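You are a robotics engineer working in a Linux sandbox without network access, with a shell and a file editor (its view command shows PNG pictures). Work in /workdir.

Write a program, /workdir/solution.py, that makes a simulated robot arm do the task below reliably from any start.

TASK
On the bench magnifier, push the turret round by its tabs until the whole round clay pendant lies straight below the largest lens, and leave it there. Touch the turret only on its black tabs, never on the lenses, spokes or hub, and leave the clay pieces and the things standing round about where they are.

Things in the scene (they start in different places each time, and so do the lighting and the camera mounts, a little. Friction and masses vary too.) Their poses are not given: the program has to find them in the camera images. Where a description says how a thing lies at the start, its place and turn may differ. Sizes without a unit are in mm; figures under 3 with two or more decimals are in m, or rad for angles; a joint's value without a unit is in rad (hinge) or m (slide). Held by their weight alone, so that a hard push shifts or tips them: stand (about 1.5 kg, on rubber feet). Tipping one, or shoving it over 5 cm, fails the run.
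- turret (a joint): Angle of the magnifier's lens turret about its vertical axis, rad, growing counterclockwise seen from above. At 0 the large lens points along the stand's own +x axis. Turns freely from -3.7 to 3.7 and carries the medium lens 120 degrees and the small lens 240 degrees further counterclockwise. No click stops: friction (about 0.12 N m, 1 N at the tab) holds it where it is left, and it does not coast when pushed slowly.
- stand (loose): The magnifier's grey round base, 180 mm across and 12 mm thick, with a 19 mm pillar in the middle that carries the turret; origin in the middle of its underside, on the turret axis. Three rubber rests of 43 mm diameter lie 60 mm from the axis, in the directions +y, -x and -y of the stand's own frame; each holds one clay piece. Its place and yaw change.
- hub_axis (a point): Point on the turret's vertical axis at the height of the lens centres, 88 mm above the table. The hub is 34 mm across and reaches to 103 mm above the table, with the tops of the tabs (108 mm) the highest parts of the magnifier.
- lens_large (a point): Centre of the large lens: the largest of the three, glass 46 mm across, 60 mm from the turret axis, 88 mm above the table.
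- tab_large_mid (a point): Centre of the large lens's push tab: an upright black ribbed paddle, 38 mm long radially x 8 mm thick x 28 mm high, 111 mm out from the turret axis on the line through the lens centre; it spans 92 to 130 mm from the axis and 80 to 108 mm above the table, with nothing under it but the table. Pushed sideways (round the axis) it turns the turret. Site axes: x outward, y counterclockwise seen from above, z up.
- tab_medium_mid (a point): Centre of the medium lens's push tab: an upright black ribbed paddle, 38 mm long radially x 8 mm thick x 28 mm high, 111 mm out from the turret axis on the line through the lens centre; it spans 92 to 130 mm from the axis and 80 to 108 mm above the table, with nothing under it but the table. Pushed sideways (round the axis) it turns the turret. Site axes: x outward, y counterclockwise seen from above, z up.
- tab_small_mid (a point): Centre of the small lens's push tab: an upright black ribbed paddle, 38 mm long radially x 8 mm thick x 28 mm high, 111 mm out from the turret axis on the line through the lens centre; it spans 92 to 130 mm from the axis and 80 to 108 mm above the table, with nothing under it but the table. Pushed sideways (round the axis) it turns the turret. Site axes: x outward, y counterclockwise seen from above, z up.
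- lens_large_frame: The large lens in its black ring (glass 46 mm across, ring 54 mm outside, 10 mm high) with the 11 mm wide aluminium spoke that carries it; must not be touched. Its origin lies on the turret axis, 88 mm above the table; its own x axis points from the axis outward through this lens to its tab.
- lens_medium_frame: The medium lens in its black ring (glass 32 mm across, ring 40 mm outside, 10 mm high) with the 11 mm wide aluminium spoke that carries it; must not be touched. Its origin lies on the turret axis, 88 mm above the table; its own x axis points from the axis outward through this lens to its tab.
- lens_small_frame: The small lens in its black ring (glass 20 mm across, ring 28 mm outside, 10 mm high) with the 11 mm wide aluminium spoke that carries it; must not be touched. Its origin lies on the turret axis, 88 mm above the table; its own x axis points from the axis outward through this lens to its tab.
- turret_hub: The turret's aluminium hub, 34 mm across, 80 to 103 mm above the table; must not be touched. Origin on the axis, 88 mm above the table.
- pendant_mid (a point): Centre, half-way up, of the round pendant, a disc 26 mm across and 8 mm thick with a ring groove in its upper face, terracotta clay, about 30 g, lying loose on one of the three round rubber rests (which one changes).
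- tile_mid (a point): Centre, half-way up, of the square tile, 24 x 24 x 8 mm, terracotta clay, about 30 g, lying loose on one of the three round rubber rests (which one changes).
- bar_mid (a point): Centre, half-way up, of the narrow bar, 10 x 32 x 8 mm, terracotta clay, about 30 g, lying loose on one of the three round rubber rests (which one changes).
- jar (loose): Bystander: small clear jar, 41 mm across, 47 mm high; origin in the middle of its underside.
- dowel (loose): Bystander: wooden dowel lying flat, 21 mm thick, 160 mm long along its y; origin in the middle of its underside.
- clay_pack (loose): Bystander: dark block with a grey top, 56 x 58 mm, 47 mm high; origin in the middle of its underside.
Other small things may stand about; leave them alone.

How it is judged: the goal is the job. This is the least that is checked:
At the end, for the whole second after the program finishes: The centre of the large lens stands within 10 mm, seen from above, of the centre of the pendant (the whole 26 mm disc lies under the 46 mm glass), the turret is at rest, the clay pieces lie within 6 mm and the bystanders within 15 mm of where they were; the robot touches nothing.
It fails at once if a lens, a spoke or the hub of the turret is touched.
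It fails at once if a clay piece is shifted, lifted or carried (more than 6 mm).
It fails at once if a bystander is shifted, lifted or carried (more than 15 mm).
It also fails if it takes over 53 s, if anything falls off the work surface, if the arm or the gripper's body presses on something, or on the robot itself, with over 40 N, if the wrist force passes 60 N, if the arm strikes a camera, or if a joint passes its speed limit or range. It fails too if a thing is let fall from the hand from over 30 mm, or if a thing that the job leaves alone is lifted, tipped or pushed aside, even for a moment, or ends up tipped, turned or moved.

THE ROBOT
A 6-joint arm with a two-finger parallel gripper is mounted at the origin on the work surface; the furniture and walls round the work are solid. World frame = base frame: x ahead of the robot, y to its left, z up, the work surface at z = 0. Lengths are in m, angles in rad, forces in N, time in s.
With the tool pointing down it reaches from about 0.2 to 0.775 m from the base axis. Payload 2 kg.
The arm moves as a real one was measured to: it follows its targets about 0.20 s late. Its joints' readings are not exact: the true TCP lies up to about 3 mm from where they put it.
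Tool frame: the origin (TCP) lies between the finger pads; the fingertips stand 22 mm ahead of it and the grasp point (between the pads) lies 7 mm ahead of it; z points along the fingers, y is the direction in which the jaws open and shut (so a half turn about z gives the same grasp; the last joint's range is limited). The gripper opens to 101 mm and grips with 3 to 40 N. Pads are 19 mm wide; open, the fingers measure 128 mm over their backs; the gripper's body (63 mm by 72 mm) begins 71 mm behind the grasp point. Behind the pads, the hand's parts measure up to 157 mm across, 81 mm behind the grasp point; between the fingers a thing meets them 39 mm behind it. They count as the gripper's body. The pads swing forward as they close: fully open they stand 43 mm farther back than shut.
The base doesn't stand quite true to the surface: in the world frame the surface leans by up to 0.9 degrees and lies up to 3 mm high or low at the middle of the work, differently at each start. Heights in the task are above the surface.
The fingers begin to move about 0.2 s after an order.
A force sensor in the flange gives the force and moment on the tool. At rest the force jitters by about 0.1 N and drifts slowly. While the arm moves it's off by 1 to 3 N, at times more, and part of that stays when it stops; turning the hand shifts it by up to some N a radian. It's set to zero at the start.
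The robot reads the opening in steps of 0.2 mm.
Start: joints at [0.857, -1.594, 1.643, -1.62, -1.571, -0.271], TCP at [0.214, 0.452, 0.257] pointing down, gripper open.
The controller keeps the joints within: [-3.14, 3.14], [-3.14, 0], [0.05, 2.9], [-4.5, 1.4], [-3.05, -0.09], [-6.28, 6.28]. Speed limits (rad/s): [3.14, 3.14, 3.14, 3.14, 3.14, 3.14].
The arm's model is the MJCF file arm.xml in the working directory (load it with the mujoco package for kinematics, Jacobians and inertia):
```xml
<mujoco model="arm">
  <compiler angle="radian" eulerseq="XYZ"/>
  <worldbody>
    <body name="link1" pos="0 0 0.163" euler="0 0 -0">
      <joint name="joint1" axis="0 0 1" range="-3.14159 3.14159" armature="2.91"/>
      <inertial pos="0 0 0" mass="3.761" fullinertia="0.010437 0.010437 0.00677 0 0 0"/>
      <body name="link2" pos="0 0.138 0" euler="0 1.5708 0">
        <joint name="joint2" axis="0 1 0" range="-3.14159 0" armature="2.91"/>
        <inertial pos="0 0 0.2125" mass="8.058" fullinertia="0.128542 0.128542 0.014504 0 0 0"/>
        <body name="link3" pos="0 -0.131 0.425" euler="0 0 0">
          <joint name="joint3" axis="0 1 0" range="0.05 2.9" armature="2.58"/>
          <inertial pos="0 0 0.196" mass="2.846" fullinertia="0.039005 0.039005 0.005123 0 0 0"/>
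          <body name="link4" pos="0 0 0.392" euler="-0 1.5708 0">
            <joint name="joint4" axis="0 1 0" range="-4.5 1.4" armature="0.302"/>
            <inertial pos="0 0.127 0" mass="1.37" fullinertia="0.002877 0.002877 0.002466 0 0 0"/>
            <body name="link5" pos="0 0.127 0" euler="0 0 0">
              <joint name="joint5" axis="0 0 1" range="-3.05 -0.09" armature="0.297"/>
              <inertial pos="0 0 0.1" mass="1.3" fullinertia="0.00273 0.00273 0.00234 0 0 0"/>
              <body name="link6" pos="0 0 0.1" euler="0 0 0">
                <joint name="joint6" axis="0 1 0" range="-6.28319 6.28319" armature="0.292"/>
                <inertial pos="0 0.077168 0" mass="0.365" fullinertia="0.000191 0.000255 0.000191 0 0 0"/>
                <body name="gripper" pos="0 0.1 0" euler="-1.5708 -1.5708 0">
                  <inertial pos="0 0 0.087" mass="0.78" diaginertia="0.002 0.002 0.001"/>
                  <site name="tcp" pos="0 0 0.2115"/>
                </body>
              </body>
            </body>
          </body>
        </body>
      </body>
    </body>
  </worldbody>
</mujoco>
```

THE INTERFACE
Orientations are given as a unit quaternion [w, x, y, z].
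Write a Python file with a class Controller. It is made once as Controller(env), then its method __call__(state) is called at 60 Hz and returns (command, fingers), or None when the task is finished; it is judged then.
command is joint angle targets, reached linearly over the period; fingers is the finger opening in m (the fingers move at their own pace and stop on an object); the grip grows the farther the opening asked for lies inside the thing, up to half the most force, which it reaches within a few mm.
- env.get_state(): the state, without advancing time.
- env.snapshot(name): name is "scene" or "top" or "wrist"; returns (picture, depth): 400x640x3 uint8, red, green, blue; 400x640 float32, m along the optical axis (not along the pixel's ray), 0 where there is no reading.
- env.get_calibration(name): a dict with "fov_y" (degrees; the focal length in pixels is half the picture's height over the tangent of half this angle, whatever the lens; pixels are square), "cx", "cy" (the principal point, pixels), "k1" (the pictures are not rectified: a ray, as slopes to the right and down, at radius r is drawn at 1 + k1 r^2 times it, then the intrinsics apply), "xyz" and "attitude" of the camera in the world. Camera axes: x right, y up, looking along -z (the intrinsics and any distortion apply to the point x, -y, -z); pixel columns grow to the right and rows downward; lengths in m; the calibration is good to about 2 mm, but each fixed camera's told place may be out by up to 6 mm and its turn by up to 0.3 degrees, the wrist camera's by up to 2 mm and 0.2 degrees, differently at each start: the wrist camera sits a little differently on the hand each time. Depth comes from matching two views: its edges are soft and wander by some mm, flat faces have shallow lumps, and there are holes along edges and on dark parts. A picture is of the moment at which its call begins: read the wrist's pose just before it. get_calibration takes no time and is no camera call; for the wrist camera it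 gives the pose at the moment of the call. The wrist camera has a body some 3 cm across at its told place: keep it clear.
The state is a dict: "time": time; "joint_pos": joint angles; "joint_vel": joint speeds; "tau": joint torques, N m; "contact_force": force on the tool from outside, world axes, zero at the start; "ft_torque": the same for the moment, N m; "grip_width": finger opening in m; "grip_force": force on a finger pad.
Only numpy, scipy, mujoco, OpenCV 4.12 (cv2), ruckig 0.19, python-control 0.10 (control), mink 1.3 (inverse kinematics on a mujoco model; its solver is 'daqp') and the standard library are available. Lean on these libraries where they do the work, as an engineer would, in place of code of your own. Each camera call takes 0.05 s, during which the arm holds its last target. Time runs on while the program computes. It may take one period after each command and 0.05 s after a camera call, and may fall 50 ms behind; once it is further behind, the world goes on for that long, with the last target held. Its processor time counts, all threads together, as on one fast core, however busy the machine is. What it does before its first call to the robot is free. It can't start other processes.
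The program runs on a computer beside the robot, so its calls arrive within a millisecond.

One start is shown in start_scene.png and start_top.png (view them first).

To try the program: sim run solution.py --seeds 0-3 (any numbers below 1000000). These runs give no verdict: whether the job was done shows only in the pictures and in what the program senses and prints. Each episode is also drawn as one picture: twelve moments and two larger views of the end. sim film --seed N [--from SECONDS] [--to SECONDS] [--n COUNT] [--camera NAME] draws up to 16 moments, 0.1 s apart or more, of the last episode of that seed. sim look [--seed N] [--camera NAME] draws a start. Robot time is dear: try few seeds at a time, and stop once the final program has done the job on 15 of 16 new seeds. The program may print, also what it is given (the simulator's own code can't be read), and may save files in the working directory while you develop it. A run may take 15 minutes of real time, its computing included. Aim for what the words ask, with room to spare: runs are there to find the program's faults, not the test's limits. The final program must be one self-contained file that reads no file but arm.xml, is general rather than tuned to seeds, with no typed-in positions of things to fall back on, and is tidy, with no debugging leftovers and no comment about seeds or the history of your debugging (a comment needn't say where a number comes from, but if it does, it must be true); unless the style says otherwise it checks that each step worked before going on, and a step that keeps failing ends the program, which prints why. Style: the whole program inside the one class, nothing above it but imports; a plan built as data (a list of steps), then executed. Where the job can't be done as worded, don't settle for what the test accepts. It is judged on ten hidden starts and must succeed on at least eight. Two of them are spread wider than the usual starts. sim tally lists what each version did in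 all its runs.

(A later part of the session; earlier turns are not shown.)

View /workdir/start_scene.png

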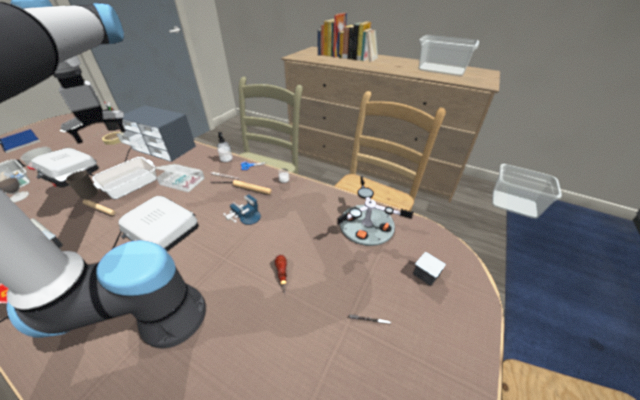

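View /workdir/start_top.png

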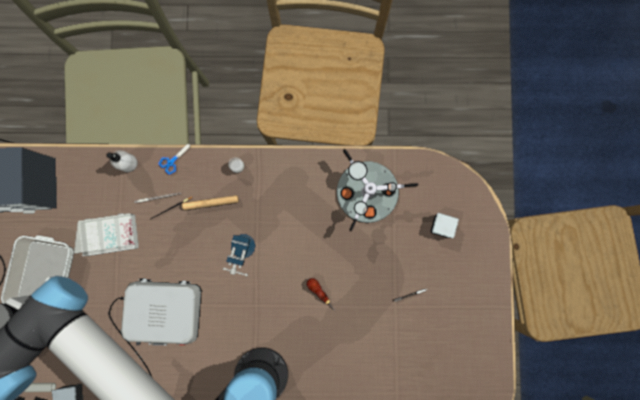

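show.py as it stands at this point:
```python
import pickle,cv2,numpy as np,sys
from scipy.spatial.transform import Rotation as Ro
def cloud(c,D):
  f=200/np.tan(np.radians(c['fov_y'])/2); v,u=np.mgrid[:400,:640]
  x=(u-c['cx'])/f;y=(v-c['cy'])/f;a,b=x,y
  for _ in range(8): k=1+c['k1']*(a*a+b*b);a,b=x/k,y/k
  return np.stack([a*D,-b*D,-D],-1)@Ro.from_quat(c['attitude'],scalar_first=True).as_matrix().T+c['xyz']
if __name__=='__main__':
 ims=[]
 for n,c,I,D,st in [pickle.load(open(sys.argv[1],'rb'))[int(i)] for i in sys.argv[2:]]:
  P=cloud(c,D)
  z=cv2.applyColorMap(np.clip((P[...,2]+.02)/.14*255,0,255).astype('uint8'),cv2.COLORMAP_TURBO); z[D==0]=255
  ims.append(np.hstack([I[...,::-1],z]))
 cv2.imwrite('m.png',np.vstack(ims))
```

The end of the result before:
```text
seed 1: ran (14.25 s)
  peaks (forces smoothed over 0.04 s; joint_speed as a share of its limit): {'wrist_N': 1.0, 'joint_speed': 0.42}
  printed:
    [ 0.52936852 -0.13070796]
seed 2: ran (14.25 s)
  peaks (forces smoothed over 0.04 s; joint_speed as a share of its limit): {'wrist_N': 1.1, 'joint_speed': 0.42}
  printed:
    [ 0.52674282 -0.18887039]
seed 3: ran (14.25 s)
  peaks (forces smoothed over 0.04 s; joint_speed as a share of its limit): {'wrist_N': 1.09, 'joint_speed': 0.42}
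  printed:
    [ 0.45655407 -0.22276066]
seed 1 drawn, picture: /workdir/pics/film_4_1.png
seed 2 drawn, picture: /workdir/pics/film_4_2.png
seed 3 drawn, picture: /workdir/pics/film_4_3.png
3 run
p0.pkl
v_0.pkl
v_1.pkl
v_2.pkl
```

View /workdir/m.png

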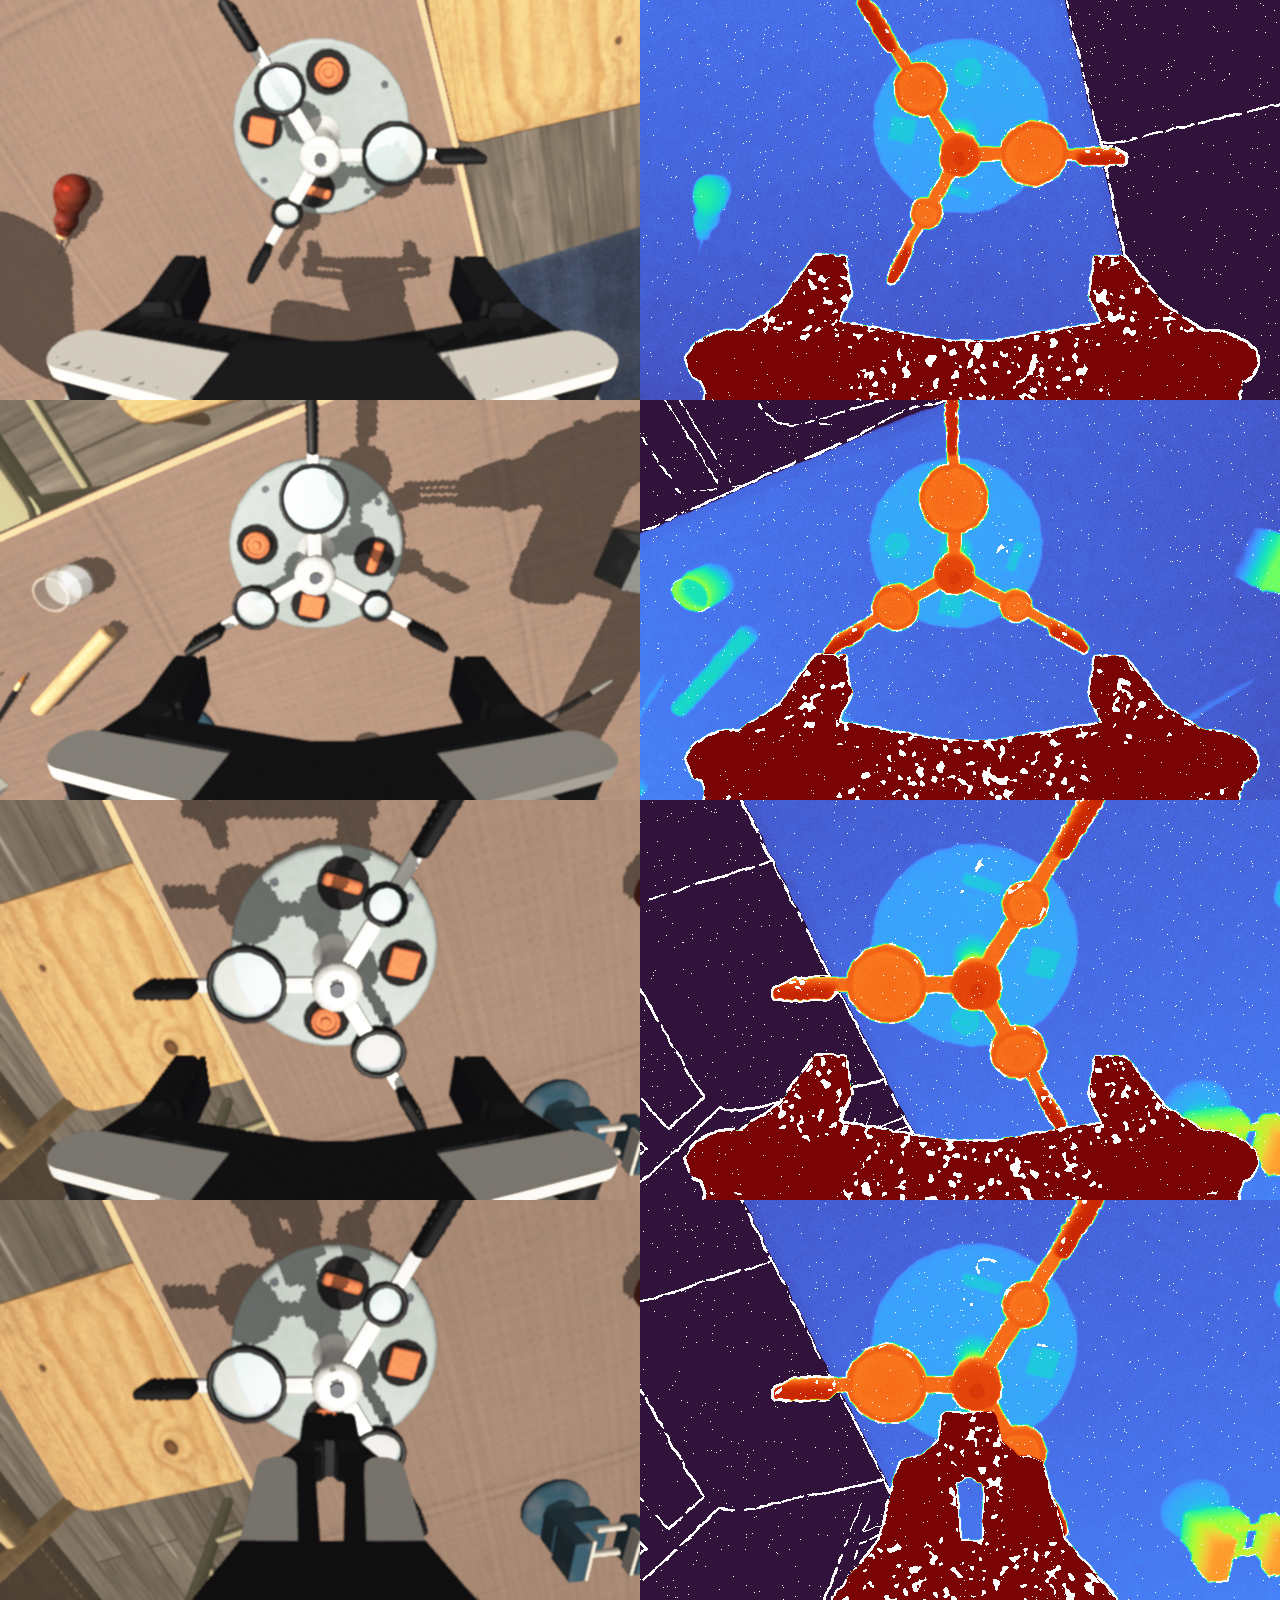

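```bash
cd /workdir; cat > an.py <<'E'
from show import *
import mujoco
m=mujoco.MjModel.from_xml_path('arm.xml'); d=mujoco.MjData(m)
V=pickle.load(open('data/v_1.pkl','rb'))
rows=[]
for i in (4,5,6):
    n,c,I,D,st=V[i]; d.qpos[:]=st['joint_pos']; mujoco.mj_forward(m,d)
    P=(cloud(c,D)[D>0]-d.site_xpos[0])@d.site_xmat[0].reshape(3,3)
    P=P[(P[:,2]<.035)&(abs(P[:,0])<.04)]*1000
    print(st['grip_width'],P[:,2].max())
    im=np.full((500,1000,3),255,'uint8')
    for p in P: 
        cv2.circle(im,(int(330+p[1]*4),int(340+p[2]*4)),1,(0,0,0)); cv2.circle(im,(int(830+p[0]*4),int(340+p[2]*4)),1,(0,0,0))
    for k in range(-80,40,10): cv2.line(im,(0,340+k*4),(1000,340+k*4),(0,0,255) if k==0 else (200,200,200))
    for k in range(-330,680,40): cv2.line(im,(330+k+10,0),(330+k+10,500),(220,220,220))
    rows.append(im)
cv2.imwrite('m.png',np.vstack(rows))
R=[]
for k in range(3):
  V=pickle.load(open(f'data/v_{k}.pkl','rb')); r=[]
  for n,c,I,D,st in V[1:4]:
    P=cloud(c,D); ok=(D>0)&(abs(P[...,2])<.012); A=np.c_[P[ok][:,:2],np.ones(ok.sum())]; z=P[ok][:,2]
    w=np.ones(len(z),bool)
    for _ in range(5): pl=np.linalg.lstsq(A[w],z[w],rcond=None)[0]; w=abs(A@pl-z)<.003
    h=P[...,2]-P[...,:2]@pl[:2]-pl[2]
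    F=I.astype(float); red=(F[...,0]-F[...,2])/(F[...,0]+F[...,2]+20)
    o=(red>.3)&(h>.015)&(h<.04); o[:,:200]=0;o[:,440:]=0
    print(pl, pl@[.5,-.18,1],np.percentile(h[o],[10,50,90]),np.median(I[o],0),np.percentile(h[(h>.07)&(h<.115)],[10,30,50,90,99]))
    r.append(np.hstack([cv2.resize(I[20:230,220:430,::-1],None,fx=1.5,fy=1.5),cv2.resize(cv2.applyColorMap(np.clip(red[20:230,220:430]*400,0,255).astype('uint8'),cv2.COLORMAP_TURBO),None,fx=1.5,fy=1.5)]))
  R.append(np.hstack(r))
cv2.imwrite('m2.png',np.vstack(R))
E
python an.py
```

View /workdir/m.png

View /workdir/m2.png

```text
0.10089300000000001 31.88282474142004
0.030049000000000003 34.99321231338576
-0.0 33.200636150469656
[ 0.0125218   0.00470881 -0.00918004] -0.0037667287177185335 [0.01729297 0.02030348 0.02143188] [250. 157. 100.] [0.0896461  0.09097893 0.09190516 0.10298095 0.10943045]
[ 0.01328717  0.00698154 -0.00899358] -0.0036066796283767705 [0.01756408 0.02108002 0.03181031] [126.  64.  44.] [0.08949947 0.09091049 0.09186857 0.10384389 0.10949445]
[ 0.01557315  0.00603539 -0.01024273] -0.0035425270252775025 [0.01775268 0.02072352 0.02203157] [254. 172. 108.] [0.08936216 0.09100812 0.09197008 0.1058143  0.10946716]
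[ 0.00358845  0.01050619 -0.00280544] -0.002902323818271221 [0.01705238 0.02022968 0.02174239] [251. 156.  98.] [0.08971946 0.09105356 0.09205148 0.10643215 0.10975963]
[ 0.00045399  0.00946975 -0.00131102] -0.0027885791872618608 [0.01694267 0.02008739 0.02146731] [250. 153.  96.] [0.08965518 0.09108441 0.09201378 0.10502031 0.10965336]
[-0.00049779  0.01256293 -0.00025434] -0.0027645612719049144 [0.01706905 0.02016331 0.02162076] [241.5 140.   88. ] [0.08058646 0.09075987 0.0917577  0.10448352 0.10949545]
[-0.01427437 -0.00092552  0.00387935] -0.003091242792548859 [0.01782739 0.02029006 0.02172482] [247. 152. 101.] [0.08882568 0.09134055 0.09234123 0.10600636 0.11005157]
[-0.01472068  0.00092631  0.00443762] -0.0030894542609234974 [0.01821735 0.02058495 0.02202074] [239. 141.  96.] [0.08999338 0.0913524  0.09227589 0.10383313 0.10990274]
[-0.01290361  0.00118365  0.00350315] -0.0031617091011642263 [0.01821496 0.02058106 0.02204258] [247. 152. 103.] [0.0799503  0.09099606 0.09207564 0.10519789 0.10991197]
```

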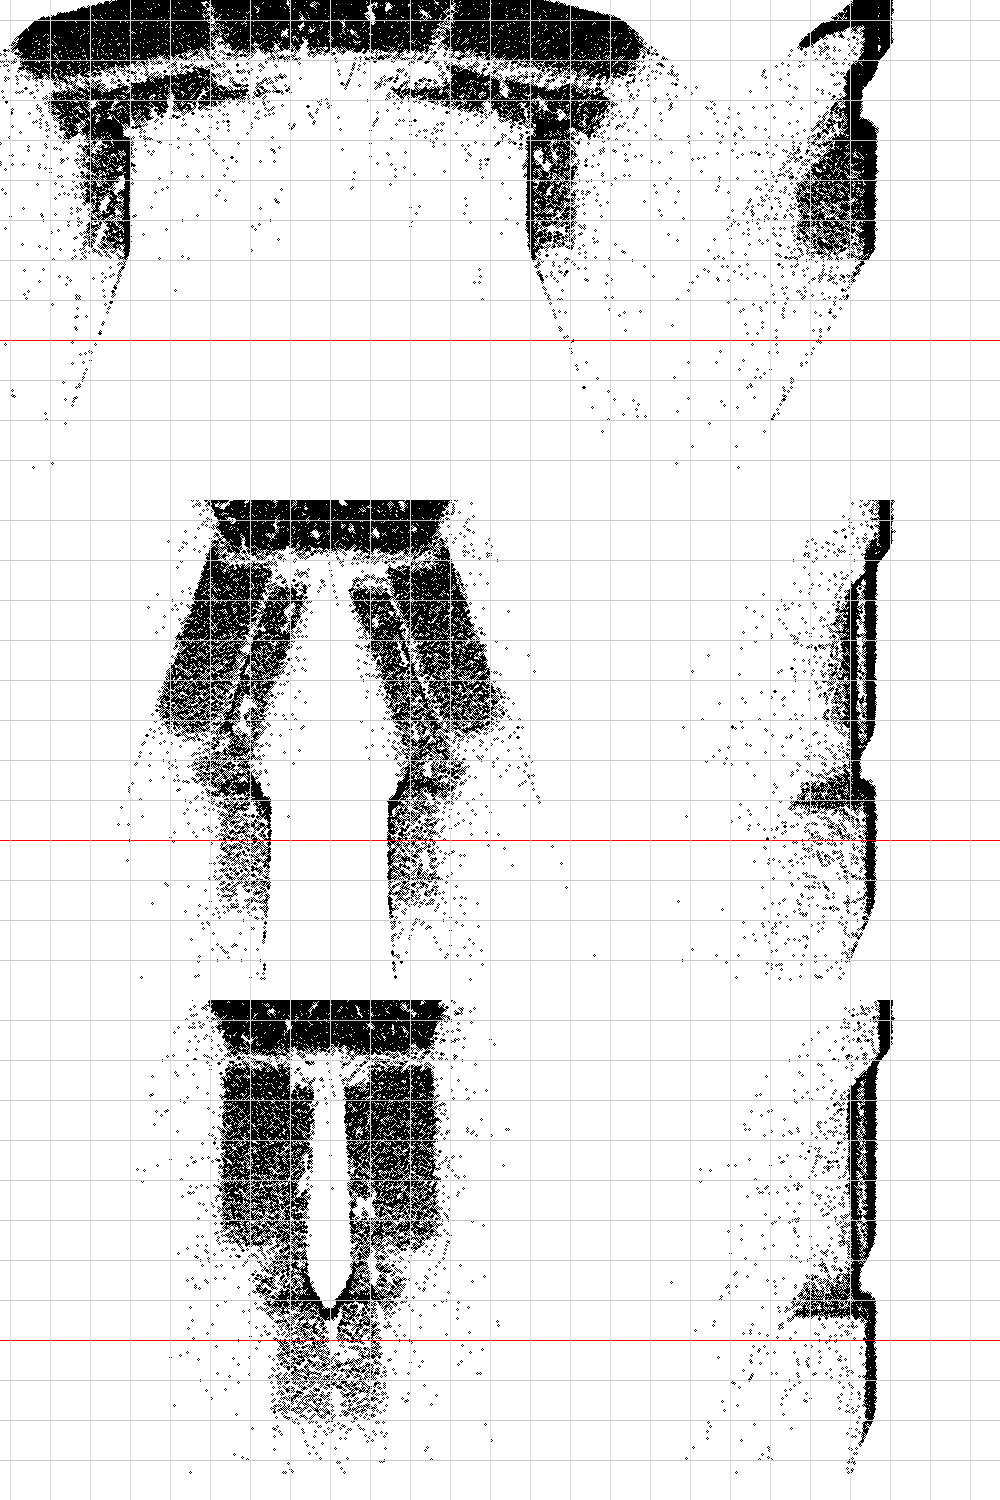

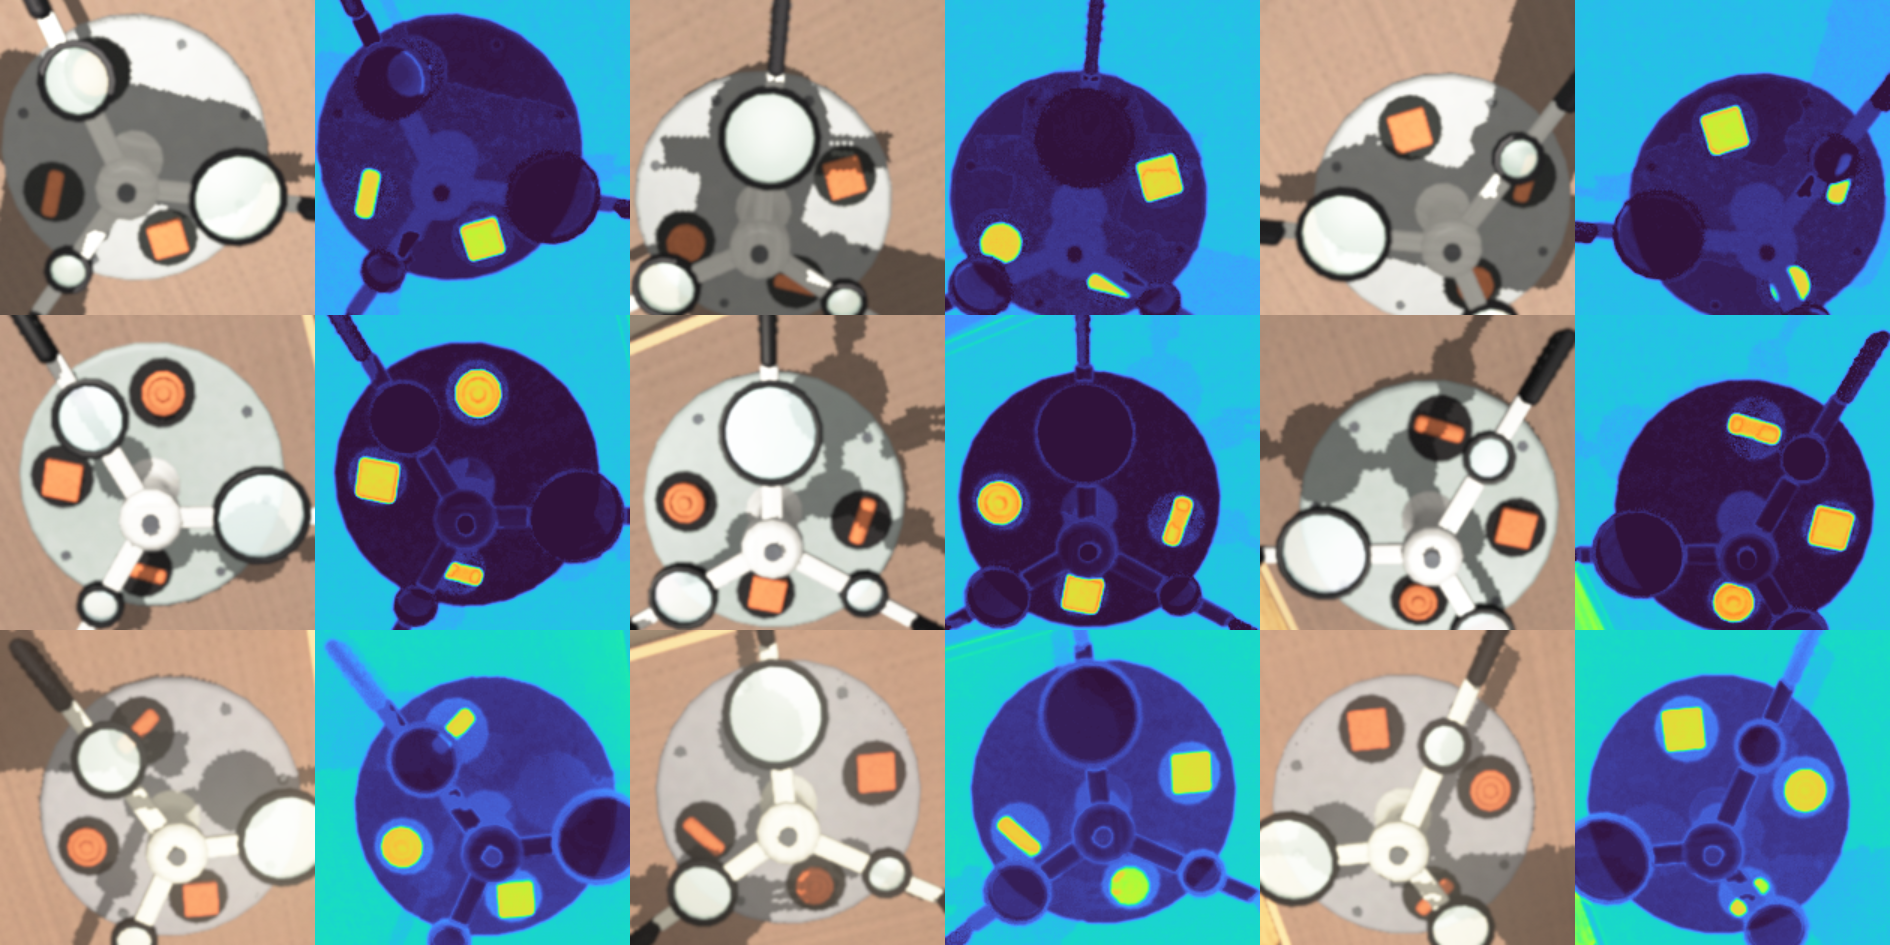

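```bash
cd /workdir; cat > solution.py <<'E'
import cv2
import mink
import mujoco
import numpy as np
import ruckig
from scipy.optimize import least_squares
from scipy.spatial.transform import Rotation


class Controller:
    """Turns the magnifier's turret until its large lens stands over the round pendant.

    The top camera finds the magnifier. The wrist camera measures the turret and maps the
    clay pieces from several sides. The half-open fingers are then lowered astride one tab,
    a pad pushes it round, and a fresh picture tells whether another push is needed.
    """

    DT = 1 / 60
    LAST_START = 40.0               # no step is begun later than this, s

    # The magnifier. Radii are from the turret axis, heights above the table.
    LENS_RADIUS = 0.060
    RING_RADII = (0.027, 0.020, 0.014)      # large, medium, small
    ARM_SPACING = 2 * np.pi / 3
    HUB_RADIUS = 0.017
    SPOKE_HALF = 0.0055
    TAB_SPAN = (0.092, 0.130)
    TAB_HALF = 0.004
    TURRET_BAND = (0.082, 0.118)            # heights at which depth points count as turret
    TURRET_LIMIT = 3.5                      # short of the end stops
    PIECE_TOP = 0.0215
    AIM_TOLERANCE = 0.003                   # lens to pendant, round the axis

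    # Looking.
    VIEW_HEIGHT = 0.24
    VIEW_SETBACK = 0.018            # TCP beyond the axis, so the fingers hide little
    MAP_CELL = 0.0005
    MAP_HALF = 0.085
    CLAY_REDNESS = 0.30

    # Pushing.
    OPEN = 0.101
    FORK = 0.030                    # finger opening astride a tab
    FORK_TIP = 0.019                # fingertips ahead of the TCP at that opening
    PUSH_RADIUS = 0.117
    PUSH_HEIGHT = 0.094             # of the fingertips
    CLEAR_HEIGHT = 0.135
    REACH = (0.25, 0.74)
    FORCE_LIMIT = 7.0               # change of force that counts as an obstacle
    FORCE_WINDOW = 45               # periods over which that change is taken

    # Top speeds for (x, y, z, yaw) and for (turret angle, sideways offset, height).
    TRAVEL_SPEEDS = (0.35, 0.35, 0.2, 1.5)
    PUSH_SPEEDS = (0.5, 0.02, 0.045)

    class StepFailed(Exception):
        """A step's check did not pass; the message says why."""

    def __init__(self, env):
        self.env = env
        self.state = env.get_state()
        self.arm = mink.Configuration(mujoco.MjModel.from_xml_path("arm.xml"))
        self.arm.update(self.state["joint_pos"])
        self.tcp_task = mink.FrameTask("tcp", "site", position_cost=1.0, orientation_cost=0.3)
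        self.limits = [mink.ConfigurationLimit(self.arm.model)]
        tcp = self.arm.get_transform_frame_to_world("tcp", "site").as_matrix()
        self.pose = np.append(tcp[:3, 3], np.arctan2(tcp[1, 0], tcp[0, 0]))
        self.fingers = self.OPEN

        self.table = None           # (a, b, c): the surface is z = a x + b y + c
        self.hub = None             # turret axis, world xy
        self.angle = None           # world direction of the large lens, kept continuous
        self.clay_maps = []         # (redness, visible) per view, centred on the axis
        self.pendant = None         # world xy from the axis
        self.goal = None            # the value self.angle has to reach
        self.spare_sides = [np.pi * k for k in (-0.75, -0.25, 0.25, 0.75)]

        plan = [  # (name, action, arguments, tries)
            ("find the magnifier", self.find_magnifier, (), 3),
            ("look from the left", self.survey, (np.pi / 2,), 3),
            ("look from the far side", self.survey, (0.0,), 3),
            ("look from the right", self.survey, (-np.pi / 2,), 3),
            ("pick out the pendant", self.pick_pendant, (), 1 + len(self.spare_sides)),
            ("push the large lens over the pendant", self.turn_turret, (), 4),
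        ]
        self.commands = self.execute(plan)

    def __call__(self, state):
        self.state = state
        return next(self.commands, None)

    def execute(self, plan):
        """Runs the steps in order. Each is a generator of commands that checks its result."""
        for name, action, arguments, tries in plan:
            for attempt in range(tries):
                if self.state["time"] > self.LAST_START:
                    print(f"Stopped: no time left to {name}.")
                    return
                try:
                    yield from action(attempt, *arguments)
                    break
                except self.StepFailed as failure:
                    print(f"{name}, try {attempt + 1}: {failure}")
            else:
                print(f"Stopped: could not {name} in {tries} tries.")
                return
        print("Done: the large lens stands over the pendant.")

    # ---------------------------------------------------------------- steps

    def find_magnifier(self, attempt):
        yield from self.settle()
        view = self.take_view("top")
        self.hub, self.angle = self.fit_turret(view, np.zeros(2), 0.85, min_overlap=0.35)
        self.table = view["table"]

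    def survey(self, attempt, side):
        """Maps the clay pieces with the camera on the given side of the magnifier."""
        view = yield from self.measure_turret(self.bearing(self.hub) + side + 0.3 * attempt)
        self.clay_maps.append(self.map_clay(view))

    def pick_pendant(self, attempt):
        """Finds the pendant, and the way round to it that stays within the turret's stops."""
        if attempt:
            yield from self.survey(0, self.spare_sides[attempt - 1])
        pieces = sorted(self.find_pieces(), key=lambda piece: -piece["roundness"])
        if len(pieces) != 3:
            raise self.StepFailed(f"{len(pieces)} clay pieces seen in place of 3")
        if not (pieces[0]["whole"] and pieces[0]["roundness"] > 0.03 > pieces[1]["roundness"]):
            raise self.StepFailed("no piece is clearly the only round one")
        self.pendant = pieces[0]["centre"]

        # The rests lie along the stand's +y, -x and -y, so their sum points along its -x.
        stand_yaw = self.bearing(-sum(piece["centre"] for piece in pieces))
        joint = self.wrap(self.angle - stand_yaw)
        turn = self.wrap(self.bearing(self.pendant) - self.angle)
        if abs(joint + turn) > self.TURRET_LIMIT:
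            turn -= np.sign(turn) * 2 * np.pi
        self.goal = self.angle + turn
        print(f"Turret at {np.degrees(joint):.0f} deg, to be turned by {np.degrees(turn):.0f} deg.")

    def turn_turret(self, attempt):
        if abs(self.goal - self.angle) * self.LENS_RADIUS > self.AIM_TOLERANCE:
            yield from self.push_tab(*self.choose_stroke())
            yield from self.measure_turret(self.pose[3])
        if abs(self.goal - self.angle) * self.LENS_RADIUS > self.AIM_TOLERANCE:
            raise self.StepFailed(f"{np.degrees(self.goal - self.angle):.1f} deg still to go")
        miss = np.linalg.norm(self.LENS_RADIUS * self.unit(self.angle) - self.pendant)
        print(f"Lens centre measured {1000 * miss:.1f} mm from the pendant's.")

    # -------------------------------------------------------------- pushing

    def choose_stroke(self):
        """Returns (start angle, turn) for the tab that goes farthest, then best, within reach."""
        turns = np.linspace(0, self.goal - self.angle, 61)
        strokes = []
        for start in self.angle + self.ARM_SPACING * np.arange(3):
            reach = np.linalg.norm(self.hub + self.PUSH_RADIUS * self.unit(start + turns), axis=1)
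            margin = np.minimum.accumulate(np.minimum(reach - self.REACH[0], self.REACH[1] - reach))
            last = np.count_nonzero(margin > 0) - 1
            if last > 0:
                strokes.append((last, margin[last], start))
        if not strokes:
            raise self.StepFailed("no tab is within reach")
        last, _, start = max(strokes)
        return start, turns[last]

    def push_tab(self, start, turn):
        """Straddles the tab that points along `start`, pushes it by `turn` and lifts off."""
        # Of the equivalent hand yaws, take the one that keeps the last joint near mid-range.
        flip = np.pi * np.round((self.bearing(self.hub) - start - turn / 2) / np.pi)
        slack = np.sign(turn) * (self.FORK / 2 - self.TAB_HALF)

        def pose_at(point):
            angle, offset, height = point
            xy = self.hub + self.PUSH_RADIUS * self.unit(angle) + offset * self.unit(angle + np.pi / 2)
            return np.array([*xy, self.table_z(xy) + height + self.FORK_TIP, angle + flip])

        point = np.array([start, 0.0, self.CLEAR_HEIGHT])
        self.fingers = self.FORK
        yield from self.travel(pose_at(point))
        if abs(self.state["grip_width"] - self.FORK) > 0.002:
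            raise self.StepFailed("the fingers did not reach their opening")

        stroke = [
            (start, 0.0, self.PUSH_HEIGHT),             # down astride the tab
            (start, slack, self.PUSH_HEIGHT),           # trailing pad against it
            (start + turn, slack, self.PUSH_HEIGHT),    # round the axis
        ]
        forces = []
        for point in self.profile(point, stroke, self.PUSH_SPEEDS):
            yield self.command(pose_at(point))
            forces.append(np.array(self.state["contact_force"]))
            recent = forces[-self.FORCE_WINDOW:]
            if np.linalg.norm(np.mean(recent[-3:], axis=0) - np.mean(recent[:3], axis=0)) > self.FORCE_LIMIT:
                print("Push broken off: the hand met resistance.")
                break
        else:
            for _ in range(round(0.3 / self.DT)):       # the arm runs behind its targets
                yield self.command(self.pose)

        self.angle += point[0] - start
        release = [(point[0], 0.0, point[2]), (point[0], 0.0, self.CLEAR_HEIGHT)]
        for point in self.profile(point, release, self.PUSH_SPEEDS):
            yield self.command(pose_at(point))
        yield from self.settle()

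    # --------------------------------------------------------------- motion

    def command(self, pose):
        """The command that holds the tool pointing down at (x, y, z, yaw)."""
        self.pose = np.array(pose)
        down = mink.SO3.from_z_radians(pose[3]) @ mink.SO3.from_x_radians(np.pi)
        self.tcp_task.set_target(mink.SE3.from_rotation_and_translation(down, self.pose[:3]))
        for _ in range(2):
            speed = mink.solve_ik(self.arm, [self.tcp_task], self.DT, "daqp", damping=1e-4, limits=self.limits)
            self.arm.integrate_inplace(speed, self.DT)
        return self.arm.q.copy(), self.fingers

    def profile(self, start, waypoints, speeds):
        """Yields one point per period along jerk-limited straight legs through the waypoints."""
        request = ruckig.InputParameter(len(start))
        request.max_velocity = list(speeds)
        request.max_acceleration = [3 * speed for speed in speeds]
        request.max_jerk = [20 * speed for speed in speeds]
        request.synchronization = ruckig.Synchronization.Phase
        for end in waypoints:
            request.current_position, request.target_position = list(start), list(end)
            leg = ruckig.Trajectory(len(start))
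            ruckig.Ruckig(len(start)).calculate(request, leg)
            for tick in range(1, int(leg.duration / self.DT) + 2):
                yield np.array(leg.at_time(min(tick * self.DT, leg.duration))[0])
            start = end

    def travel(self, pose):
        for point in self.profile(self.pose, [pose], self.TRAVEL_SPEEDS):
            yield self.command(point)
        yield from self.settle()

    def settle(self):
        """Waits until the arm is at rest on its target and the fingers have arrived."""
        calm = 0
        for _ in range(round(2.5 / self.DT)):
            yield self.command(self.pose)
            arrived = (np.abs(self.state["joint_pos"] - self.arm.q).max() < 0.005
                       and np.abs(self.state["joint_vel"]).max() < 0.03
                       and abs(self.state["grip_width"] - self.fingers) < 0.002)
            calm = calm + 1 if arrived else 0
            if calm >= 6:
                return
        raise self.StepFailed("the arm or the fingers did not settle on their target")

    # --------------------------------------------------------------- vision

    def measure_turret(self, yaw):
        """Looks down on the magnifier with the given hand yaw and updates the turret's pose."""
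        xy = self.hub + self.VIEW_SETBACK * self.unit(yaw)
        self.fingers = self.OPEN
        yield from self.travel([*xy, self.table_z(xy) + self.VIEW_HEIGHT, yaw])
        view = self.take_view("wrist")
        self.hub, angle = self.fit_turret(view, self.hub, 0.18, min_overlap=0.55)
        self.angle += self.wrap(angle - self.angle)
        self.table = view["table"]
        return view

    def take_view(self, camera):
        """A picture with its camera model, its world points and their heights above the table."""
        calibration = self.env.get_calibration(camera)
        picture, depth = self.env.snapshot(camera)
        focal = depth.shape[0] / 2 / np.tan(np.radians(calibration["fov_y"]) / 2)
        matrix = np.array([[focal, 0, calibration["cx"]], [0, focal, calibration["cy"]], [0, 0, 1]])
        distortion = np.array([calibration["k1"], 0, 0, 0])
        axes = Rotation.from_quat(np.roll(calibration["attitude"], -1)).as_matrix() * [1, -1, -1]
        origin = np.asarray(calibration["xyz"])

        pixels = np.dstack(np.meshgrid(np.arange(depth.shape[1]), np.arange(depth.shape[0])))
        slopes = cv2.undistortPoints(pixels.reshape(-1, 1, 2).astype(np.float32), matrix, distortion)
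        rays = np.dstack([slopes.reshape(pixels.shape), np.ones(depth.shape)])
        points = (rays * np.where(depth > 0, depth, np.nan)[..., None]) @ axes.T + origin
        table = self.fit_table(points[::4, ::4].reshape(-1, 3))
        return {"picture": picture, "matrix": matrix, "distortion": distortion, "axes": axes,
                "origin": origin, "points": points, "table": table,
                "height": points[..., 2] - points[..., :2] @ table[:2] - table[2]}

    def fit_table(self, points):
        points = points[np.linalg.norm(points[:, :2], axis=1) < 0.9]
        if self.hub is not None:    # the magnifier's base is flat and low too
            points = points[np.linalg.norm(points[:, :2] - self.hub, axis=1) > 0.11]
        terms = np.column_stack([points[:, :2], np.ones(len(points))])
        plane = np.zeros(3)
        for tolerance in (0.03, 0.015, 0.008, 0.004, 0.003):
            near = np.abs(terms @ plane - points[:, 2]) < tolerance
            if near.sum() < 300:
                raise self.StepFailed("the table is not seen")
            plane = np.linalg.lstsq(terms[near], points[near, 2], rcond=None)[0]
        return plane

    def turret_distance(self, xy, angle):
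        """Signed distance from points (relative to the axis) to the turret's outline from above."""
        distance = np.linalg.norm(xy, axis=-1) - self.HUB_RADIUS
        for index, ring in enumerate(self.RING_RADII):
            direction = angle + index * self.ARM_SPACING
            along, across = xy @ self.unit(direction), np.abs(xy @ self.unit(direction + np.pi / 2))
            lens = np.hypot(along - self.LENS_RADIUS, across) - ring
            spoke = np.maximum.reduce([across - self.SPOKE_HALF, -along, along - self.TAB_SPAN[0]])
            tab = np.maximum.reduce([across - self.TAB_HALF, -along, along - self.TAB_SPAN[1]])
            distance = np.minimum.reduce([distance, lens, spoke, tab])
        return distance

    def fit_turret(self, view, centre, half_width, min_overlap):
        """Returns (axis, large lens direction): a search for the outline, then a fine fit."""
        cell, half = 0.004, 35
        low, high = self.TURRET_BAND
        xy = view["points"][(view["height"] > low) & (view["height"] < high), :2]
        edges = np.arange(-half_width, half_width + cell, cell)
        filled = (np.histogram2d(*(xy - centre).T, bins=[edges, edges])[0] > 0).astype(np.float32)
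        grid = cell * np.dstack(np.mgrid[-half:half + 1, -half:half + 1])
        disc = (np.linalg.norm(grid, axis=-1) < cell * half).astype(np.float32)
        nearby = cv2.filter2D(filled, -1, disc, borderType=cv2.BORDER_CONSTANT)
        matches = []
        for angle in np.radians(np.arange(0, 360, 4)):
            outline = (self.turret_distance(grid, angle) < cell / 2).astype(np.float32)
            shared = cv2.filter2D(filled, -1, outline, borderType=cv2.BORDER_CONSTANT)
            overlap = shared / (nearby + outline.sum() - shared)
            matches.append((overlap.max(), angle, np.unravel_index(overlap.argmax(), overlap.shape)))
        overlap, angle, index = max(matches)
        if overlap < min_overlap:
            raise self.StepFailed(f"nothing looks like the turret (best overlap {overlap:.2f})")
        hub = centre + edges[list(index)] + cell / 2

        xy = xy[self.turret_distance(xy - hub, angle) < 0.012]
        xy = xy[::1 + len(xy) // 4000]
        fit = least_squares(lambda p: np.maximum(self.turret_distance(xy - p[:2], p[2]) + 0.002, 0),
                            [*hub, angle], x_scale=[1, 1, 10], loss="soft_l1", f_scale=0.003)
        return fit.x[:2], fit.x[2]

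    def map_grid(self):
        steps = np.arange(-self.MAP_HALF, self.MAP_HALF, self.MAP_CELL)
        return np.dstack(np.meshgrid(steps, steps))

    def map_clay(self, view):
        """Redness at the level of the pieces' tops, and where the turret does not hide it."""
        xy = self.map_grid() + self.hub
        local = (np.dstack([xy, self.table_z(xy) + self.PIECE_TOP]) - view["origin"]) @ view["axes"]
        slopes = local[..., :2] / local[..., 2:]
        slopes *= 1 + view["distortion"][0] * np.sum(slopes ** 2, axis=-1, keepdims=True)
        pixels = (slopes * view["matrix"][0, 0] + view["matrix"][:2, 2]).astype(np.float32)

        colour = cv2.remap(view["picture"].astype(np.float32), pixels, None, cv2.INTER_LINEAR)
        redness = (colour[..., 0] - colour[..., 2]) / (colour[..., 0] + colour[..., 2] + 20)
        clear = 1 - cv2.dilate((view["height"] > 0.04).astype(np.uint8), np.ones((5, 5), np.uint8))
        return redness, cv2.remap(clear, pixels, None, cv2.INTER_NEAREST)

    def find_pieces(self):
        """Merges the views; roundness is above zero for a disc and below it for a rectangle."""
        redness, visible = map(np.array, zip(*self.clay_maps))
        count = visible.sum(axis=0)
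        merged = (redness * visible).sum(axis=0) / np.maximum(count, 1)
        grid = self.map_grid()
        clay = (merged > self.CLAY_REDNESS) & (np.linalg.norm(grid, axis=-1) < self.MAP_HALF)
        clay = cv2.morphologyEx(clay.astype(np.uint8), cv2.MORPH_OPEN, np.ones((3, 3), np.uint8))
        pieces = []
        for contour in cv2.findContours(clay, cv2.RETR_EXTERNAL, cv2.CHAIN_APPROX_NONE)[0]:
            area = cv2.contourArea(contour)
            if area * self.MAP_CELL ** 2 < 120e-6:
                continue
            inside = cv2.drawContours(np.zeros_like(clay), [contour], -1, 1, cv2.FILLED)
            rim = cv2.dilate(inside, np.ones((5, 5), np.uint8)) > inside
            circle = np.pi * cv2.minEnclosingCircle(contour)[1] ** 2
            rectangle = np.prod(cv2.minAreaRect(contour)[1])
            pieces.append({"centre": grid[inside > 0].mean(axis=0),
                           "roundness": area / circle - area / rectangle,
                           "whole": np.mean(count[rim] > 0) > 0.97})
        return pieces

    # -------------------------------------------------------------- helpers

    def table_z(self, xy):
        return xy @ self.table[:2] + self.table[2]

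    @staticmethod
    def unit(angle):
        return np.stack([np.cos(angle), np.sin(angle)], axis=-1)

    @staticmethod
    def bearing(xy):
        return np.arctan2(xy[1], xy[0])

    @staticmethod
    def wrap(angle):
        return (angle + np.pi) % (2 * np.pi) - np.pi
E
cat > offline.py <<'E'
import pickle,sys,time,numpy as np,cv2,glob
from solution import Controller
class Env:
    def get_state(s): return {'joint_pos':np.array([0.857,-1.594,1.643,-1.62,-1.571,-0.271]),'time':0}
    def get_calibration(s,n): return s.v[1]
    def snapshot(s,n): return s.v[2],s.v[3]
ims=[]
for f in sorted(glob.glob('data/v_*.pkl')):
    V=pickle.load(open(f,'rb')); e=Env(); c=Controller(e)
    for v in V[:4]:
        e.v=v; t=time.process_time(); w=c.take_view(v[0])
        a=(np.zeros(2),.85) if v[0]=='top' else (c.hub,.18)
        try: c.fit_turret(w,*a,2)
        except Exception as x: print(x,end=' ')
        t=time.process_time()
        c.hub,c.angle=c.fit_turret(w,*a,.3); c.table=w['table']
        if v[0]!='top': c.clay_maps.append(c.map_clay(w))
        print(c.hub.round(4),np.degrees(c.angle).round(2),c.table_z(c.hub).round(4),round(time.process_time()-t,2))
    for p in c.find_pieces(): print(p,np.linalg.norm(p['centre']))
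    r,vi=map(np.array,zip(*c.clay_maps)); m=(r*vi).sum(0)/np.maximum(vi.sum(0),1)
    im=cv2.applyColorMap(np.clip(m*400,0,255).astype('uint8'),cv2.COLORMAP_TURBO); im[vi.sum(0)==0]=255; ims.append(im)
cv2.imwrite('m.png',np.hstack(ims))
E
python offline.py
```

View /workdir/m.png

```text
nothing looks like the turret (best overlap 0.62) [ 0.447  -0.2082] 327.52 -0.0012 1.06
nothing looks like the turret (best overlap 0.86) [ 0.4488 -0.1981] 328.12 -0.0045 0.15
nothing looks like the turret (best overlap 0.85) [ 0.4507 -0.2008] 328.04 -0.0044 0.14
nothing looks like the turret (best overlap 0.85) [ 0.4479 -0.2031] 328.03 -0.0045 0.15
{'centre': array([0.00413445, 0.05795833]), 'roundness': np.float64(0.07835187004924737), 'whole': np.False_} 0.058105611263889946
{'centre': array([-0.05819842,  0.00452372]), 'roundness': np.float64(-0.524547433801746), 'whole': np.True_} 0.058373966609987074
{'centre': array([-0.00267047, -0.05775049]), 'roundness': np.float64(-0.23131166409931359), 'whole': np.True_} 0.057812201764127026
nothing looks like the turret (best overlap 0.64) [ 0.5286 -0.1781] 340.25 0.003 1.06
nothing looks like the turret (best overlap 0.83) [ 0.5252 -0.1767] 340.78 -0.0028 0.14
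nothing looks like the turret (best overlap 0.83) [ 0.5256 -0.1779] 340.81 -0.0028 0.14
nothing looks like the turret (best overlap 0.84) [ 0.5245 -0.1786] 340.73 -0.0028 0.14
{'centre': array([0.02686203, 0.05406777]), 'roundness': np.float64(0.16318914299195986), 'whole': np.True_} 0.06037293897622643
{'centre': array([-0.05313306,  0.02552969]), 'roundness': np.float64(-0.2218903009253934), 'whole': np.True_} 0.05894817828128865
{'centre': array([-0.02550401, -0.05285662]), 'roundness': np.float64(-0.46777195419772183), 'whole': np.True_} 0.05868795950301532
nothing looks like the turret (best overlap 0.61) [ 0.5351 -0.1284] 352.0 -0.0011 1.1
nothing looks like the turret (best overlap 0.87) [ 0.5377 -0.1318] 352.24 -0.0037 0.14
nothing looks like the turret (best overlap 0.83) [ 0.5412 -0.132 ] 352.35 -0.0037 0.15
nothing looks like the turret (best overlap 0.87) [ 0.5411 -0.1354] 352.32 -0.0037 0.15
{'centre': array([-0.00822966,  0.06010876]), 'roundness': np.float64(-0.47450468602111756), 'whole': np.True_} 0.06066952040252445
{'centre': array([-0.06083379, -0.00406794]), 'roundness': np.float64(0.16718379457736376), 'whole': np.True_} 0.060969648909711134
{'centre': array([ 0.00562677, -0.06007077]), 'roundness': np.float64(-0.2338610811821975), 'whole': np.True_} 0.06033372576753208
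```

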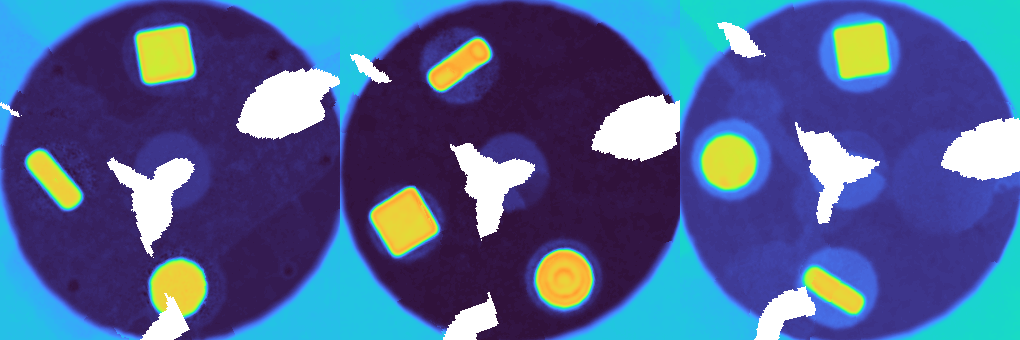

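```bash
cd /workdir; python - <<'E'
s=open('solution.py').read()
s=s.replace("    CLAY_REDNESS = 0.30\n","")
s=s.replace("""        clay = (merged > self.CLAY_REDNESS) & (np.linalg.norm(grid, axis=-1) < self.MAP_HALF)
""","""        seen = (count > 0) & (np.linalg.norm(grid, axis=-1) < self.MAP_HALF)
        grey, terracotta = np.percentile(merged[seen], [50, 97.5])      # clay covers about 6 %
        clay = seen & (merged > grey + 0.65 * (terracotta - grey))
""")
open('solution.py','w').write(s)
E
python offline.py | grep centre; sim run solution.py --seeds 0-2
```

```text
{'centre': array([0.00416282, 0.05786212]), 'roundness': np.float64(0.08814255620725508), 'whole': np.False_} 0.05801167577375161
{'centre': array([-0.05820871,  0.00450801]), 'roundness': np.float64(-0.5130512201711966), 'whole': np.True_} 0.05838301296455193
{'centre': array([-0.00264115, -0.05774145]), 'roundness': np.float64(-0.2295419317539379), 'whole': np.True_} 0.05780182406925538
{'centre': array([0.02686111, 0.05408014]), 'roundness': np.float64(0.16046997195443802), 'whole': np.True_} 0.060383610260927416
{'centre': array([-0.05316798,  0.02555084]), 'roundness': np.float64(-0.2146253670735725), 'whole': np.True_} 0.05898881413446718
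{'centre': array([-0.02551596, -0.05284365]), 'roundness': np.float64(-0.4676409185419548), 'whole': np.True_} 0.05868147422522535
{'centre': array([-0.00834122,  0.06006201]), 'roundness': np.float64(-0.4724796341410218), 'whole': np.True_} 0.0606384418786529
{'centre': array([-0.0608284 , -0.00410811]), 'roundness': np.float64(0.16642606013228656), 'whole': np.True_} 0.060966964644072474
{'centre': array([ 0.0056052, -0.0600792]), 'roundness': np.float64(-0.22433354643783165), 'whole': np.True_} 0.06034010354466631
seed 0: ran (23.8 s, 0.98 s of it while the program computed)
  peaks (forces smoothed over 0.04 s; joint_speed as a share of its limit): {'wrist_N': 1.94, 'joint_speed': 0.54}
  printed:
    Turret at 8 deg, to be turned by 176 deg.
    Lens centre measured 4.2 mm from the pendant's.
    Done: the large lens stands over the pendant.
seed 1: ran (24.76 s, 1.12 s of it while the program computed)
  peaks (forces smoothed over 0.04 s; joint_speed as a share of its limit): {'wrist_N': 1.69, 'joint_speed': 0.51}
  printed:
    Turret at -11 deg, to be turned by -168 deg.
    Lens centre measured 1.5 mm from the pendant's.
    Done: the large lens stands over the pendant.
seed 2: ran (20.83 s, 1.47 s of it while the program computed)
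  peaks (forces smoothed over 0.04 s; joint_speed as a share of its limit): {'wrist_N': 1.85, 'joint_speed': 0.47}
  printed:
    Turret at 8 deg, to be turned by 83 deg.
    Lens centre measured 0.5 mm from the pendant's.
    Done: the large lens stands over the pendant.
seed 0 drawn, picture: /workdir/pics/film_7_0.png
seed 1 drawn, picture: /workdir/pics/film_7_1.png
seed 2 drawn, picture: /workdir/pics/film_7_2.png
3 run
```

View /workdir/pics/film_7_0.png

```bash
cd /workdir; sim film --seed 0 --from 10 --to 23.5 --n 12 --camera wrist
```

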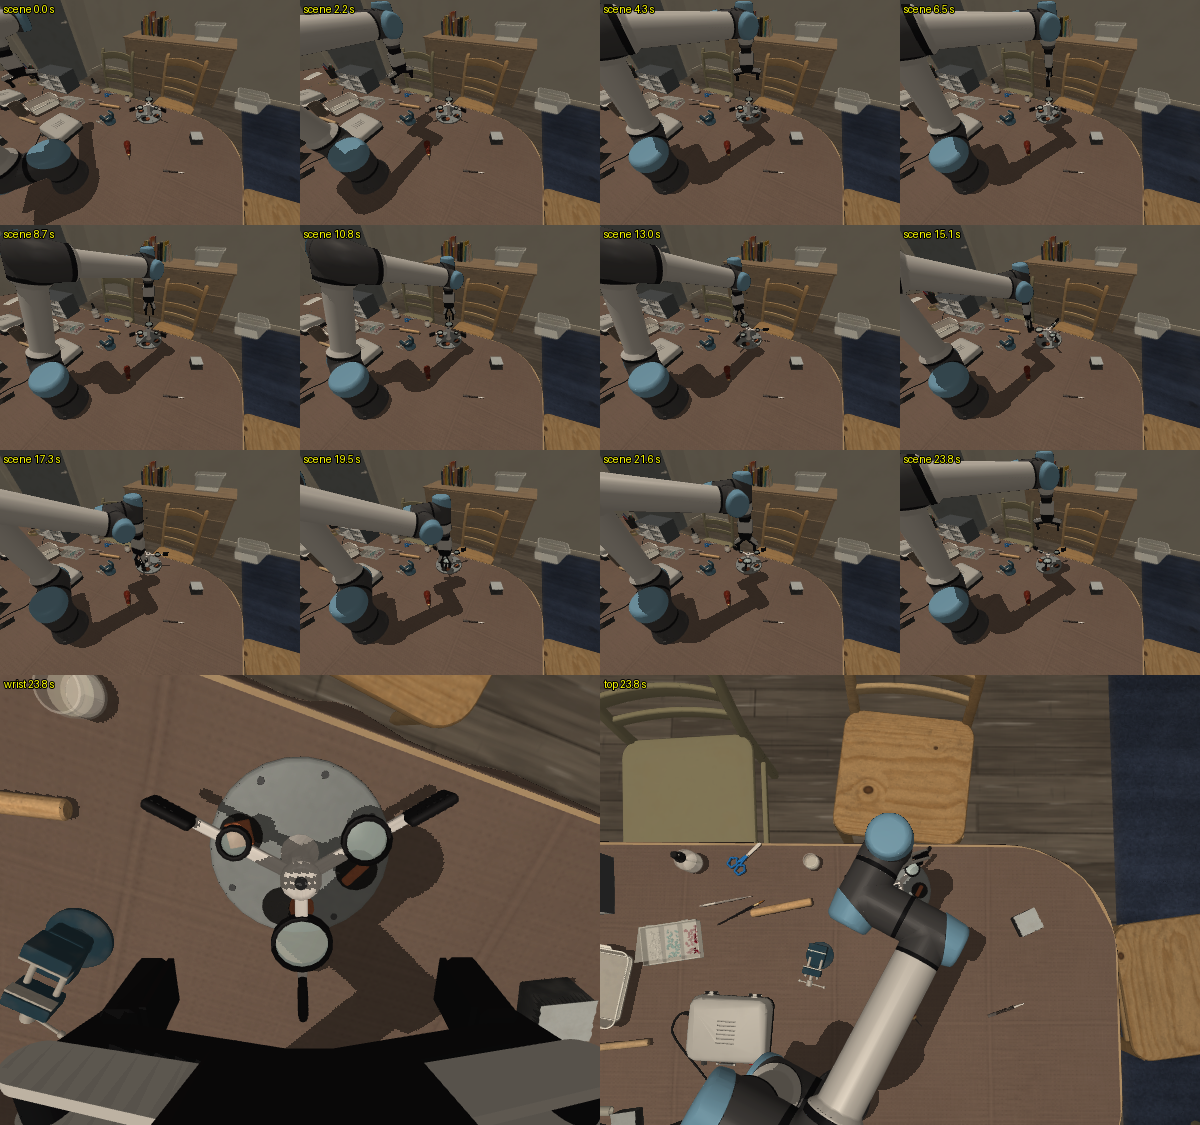

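```text
picture: /workdir/pics/part_0_0.png
```

View /workdir/pics/part_0_0.png

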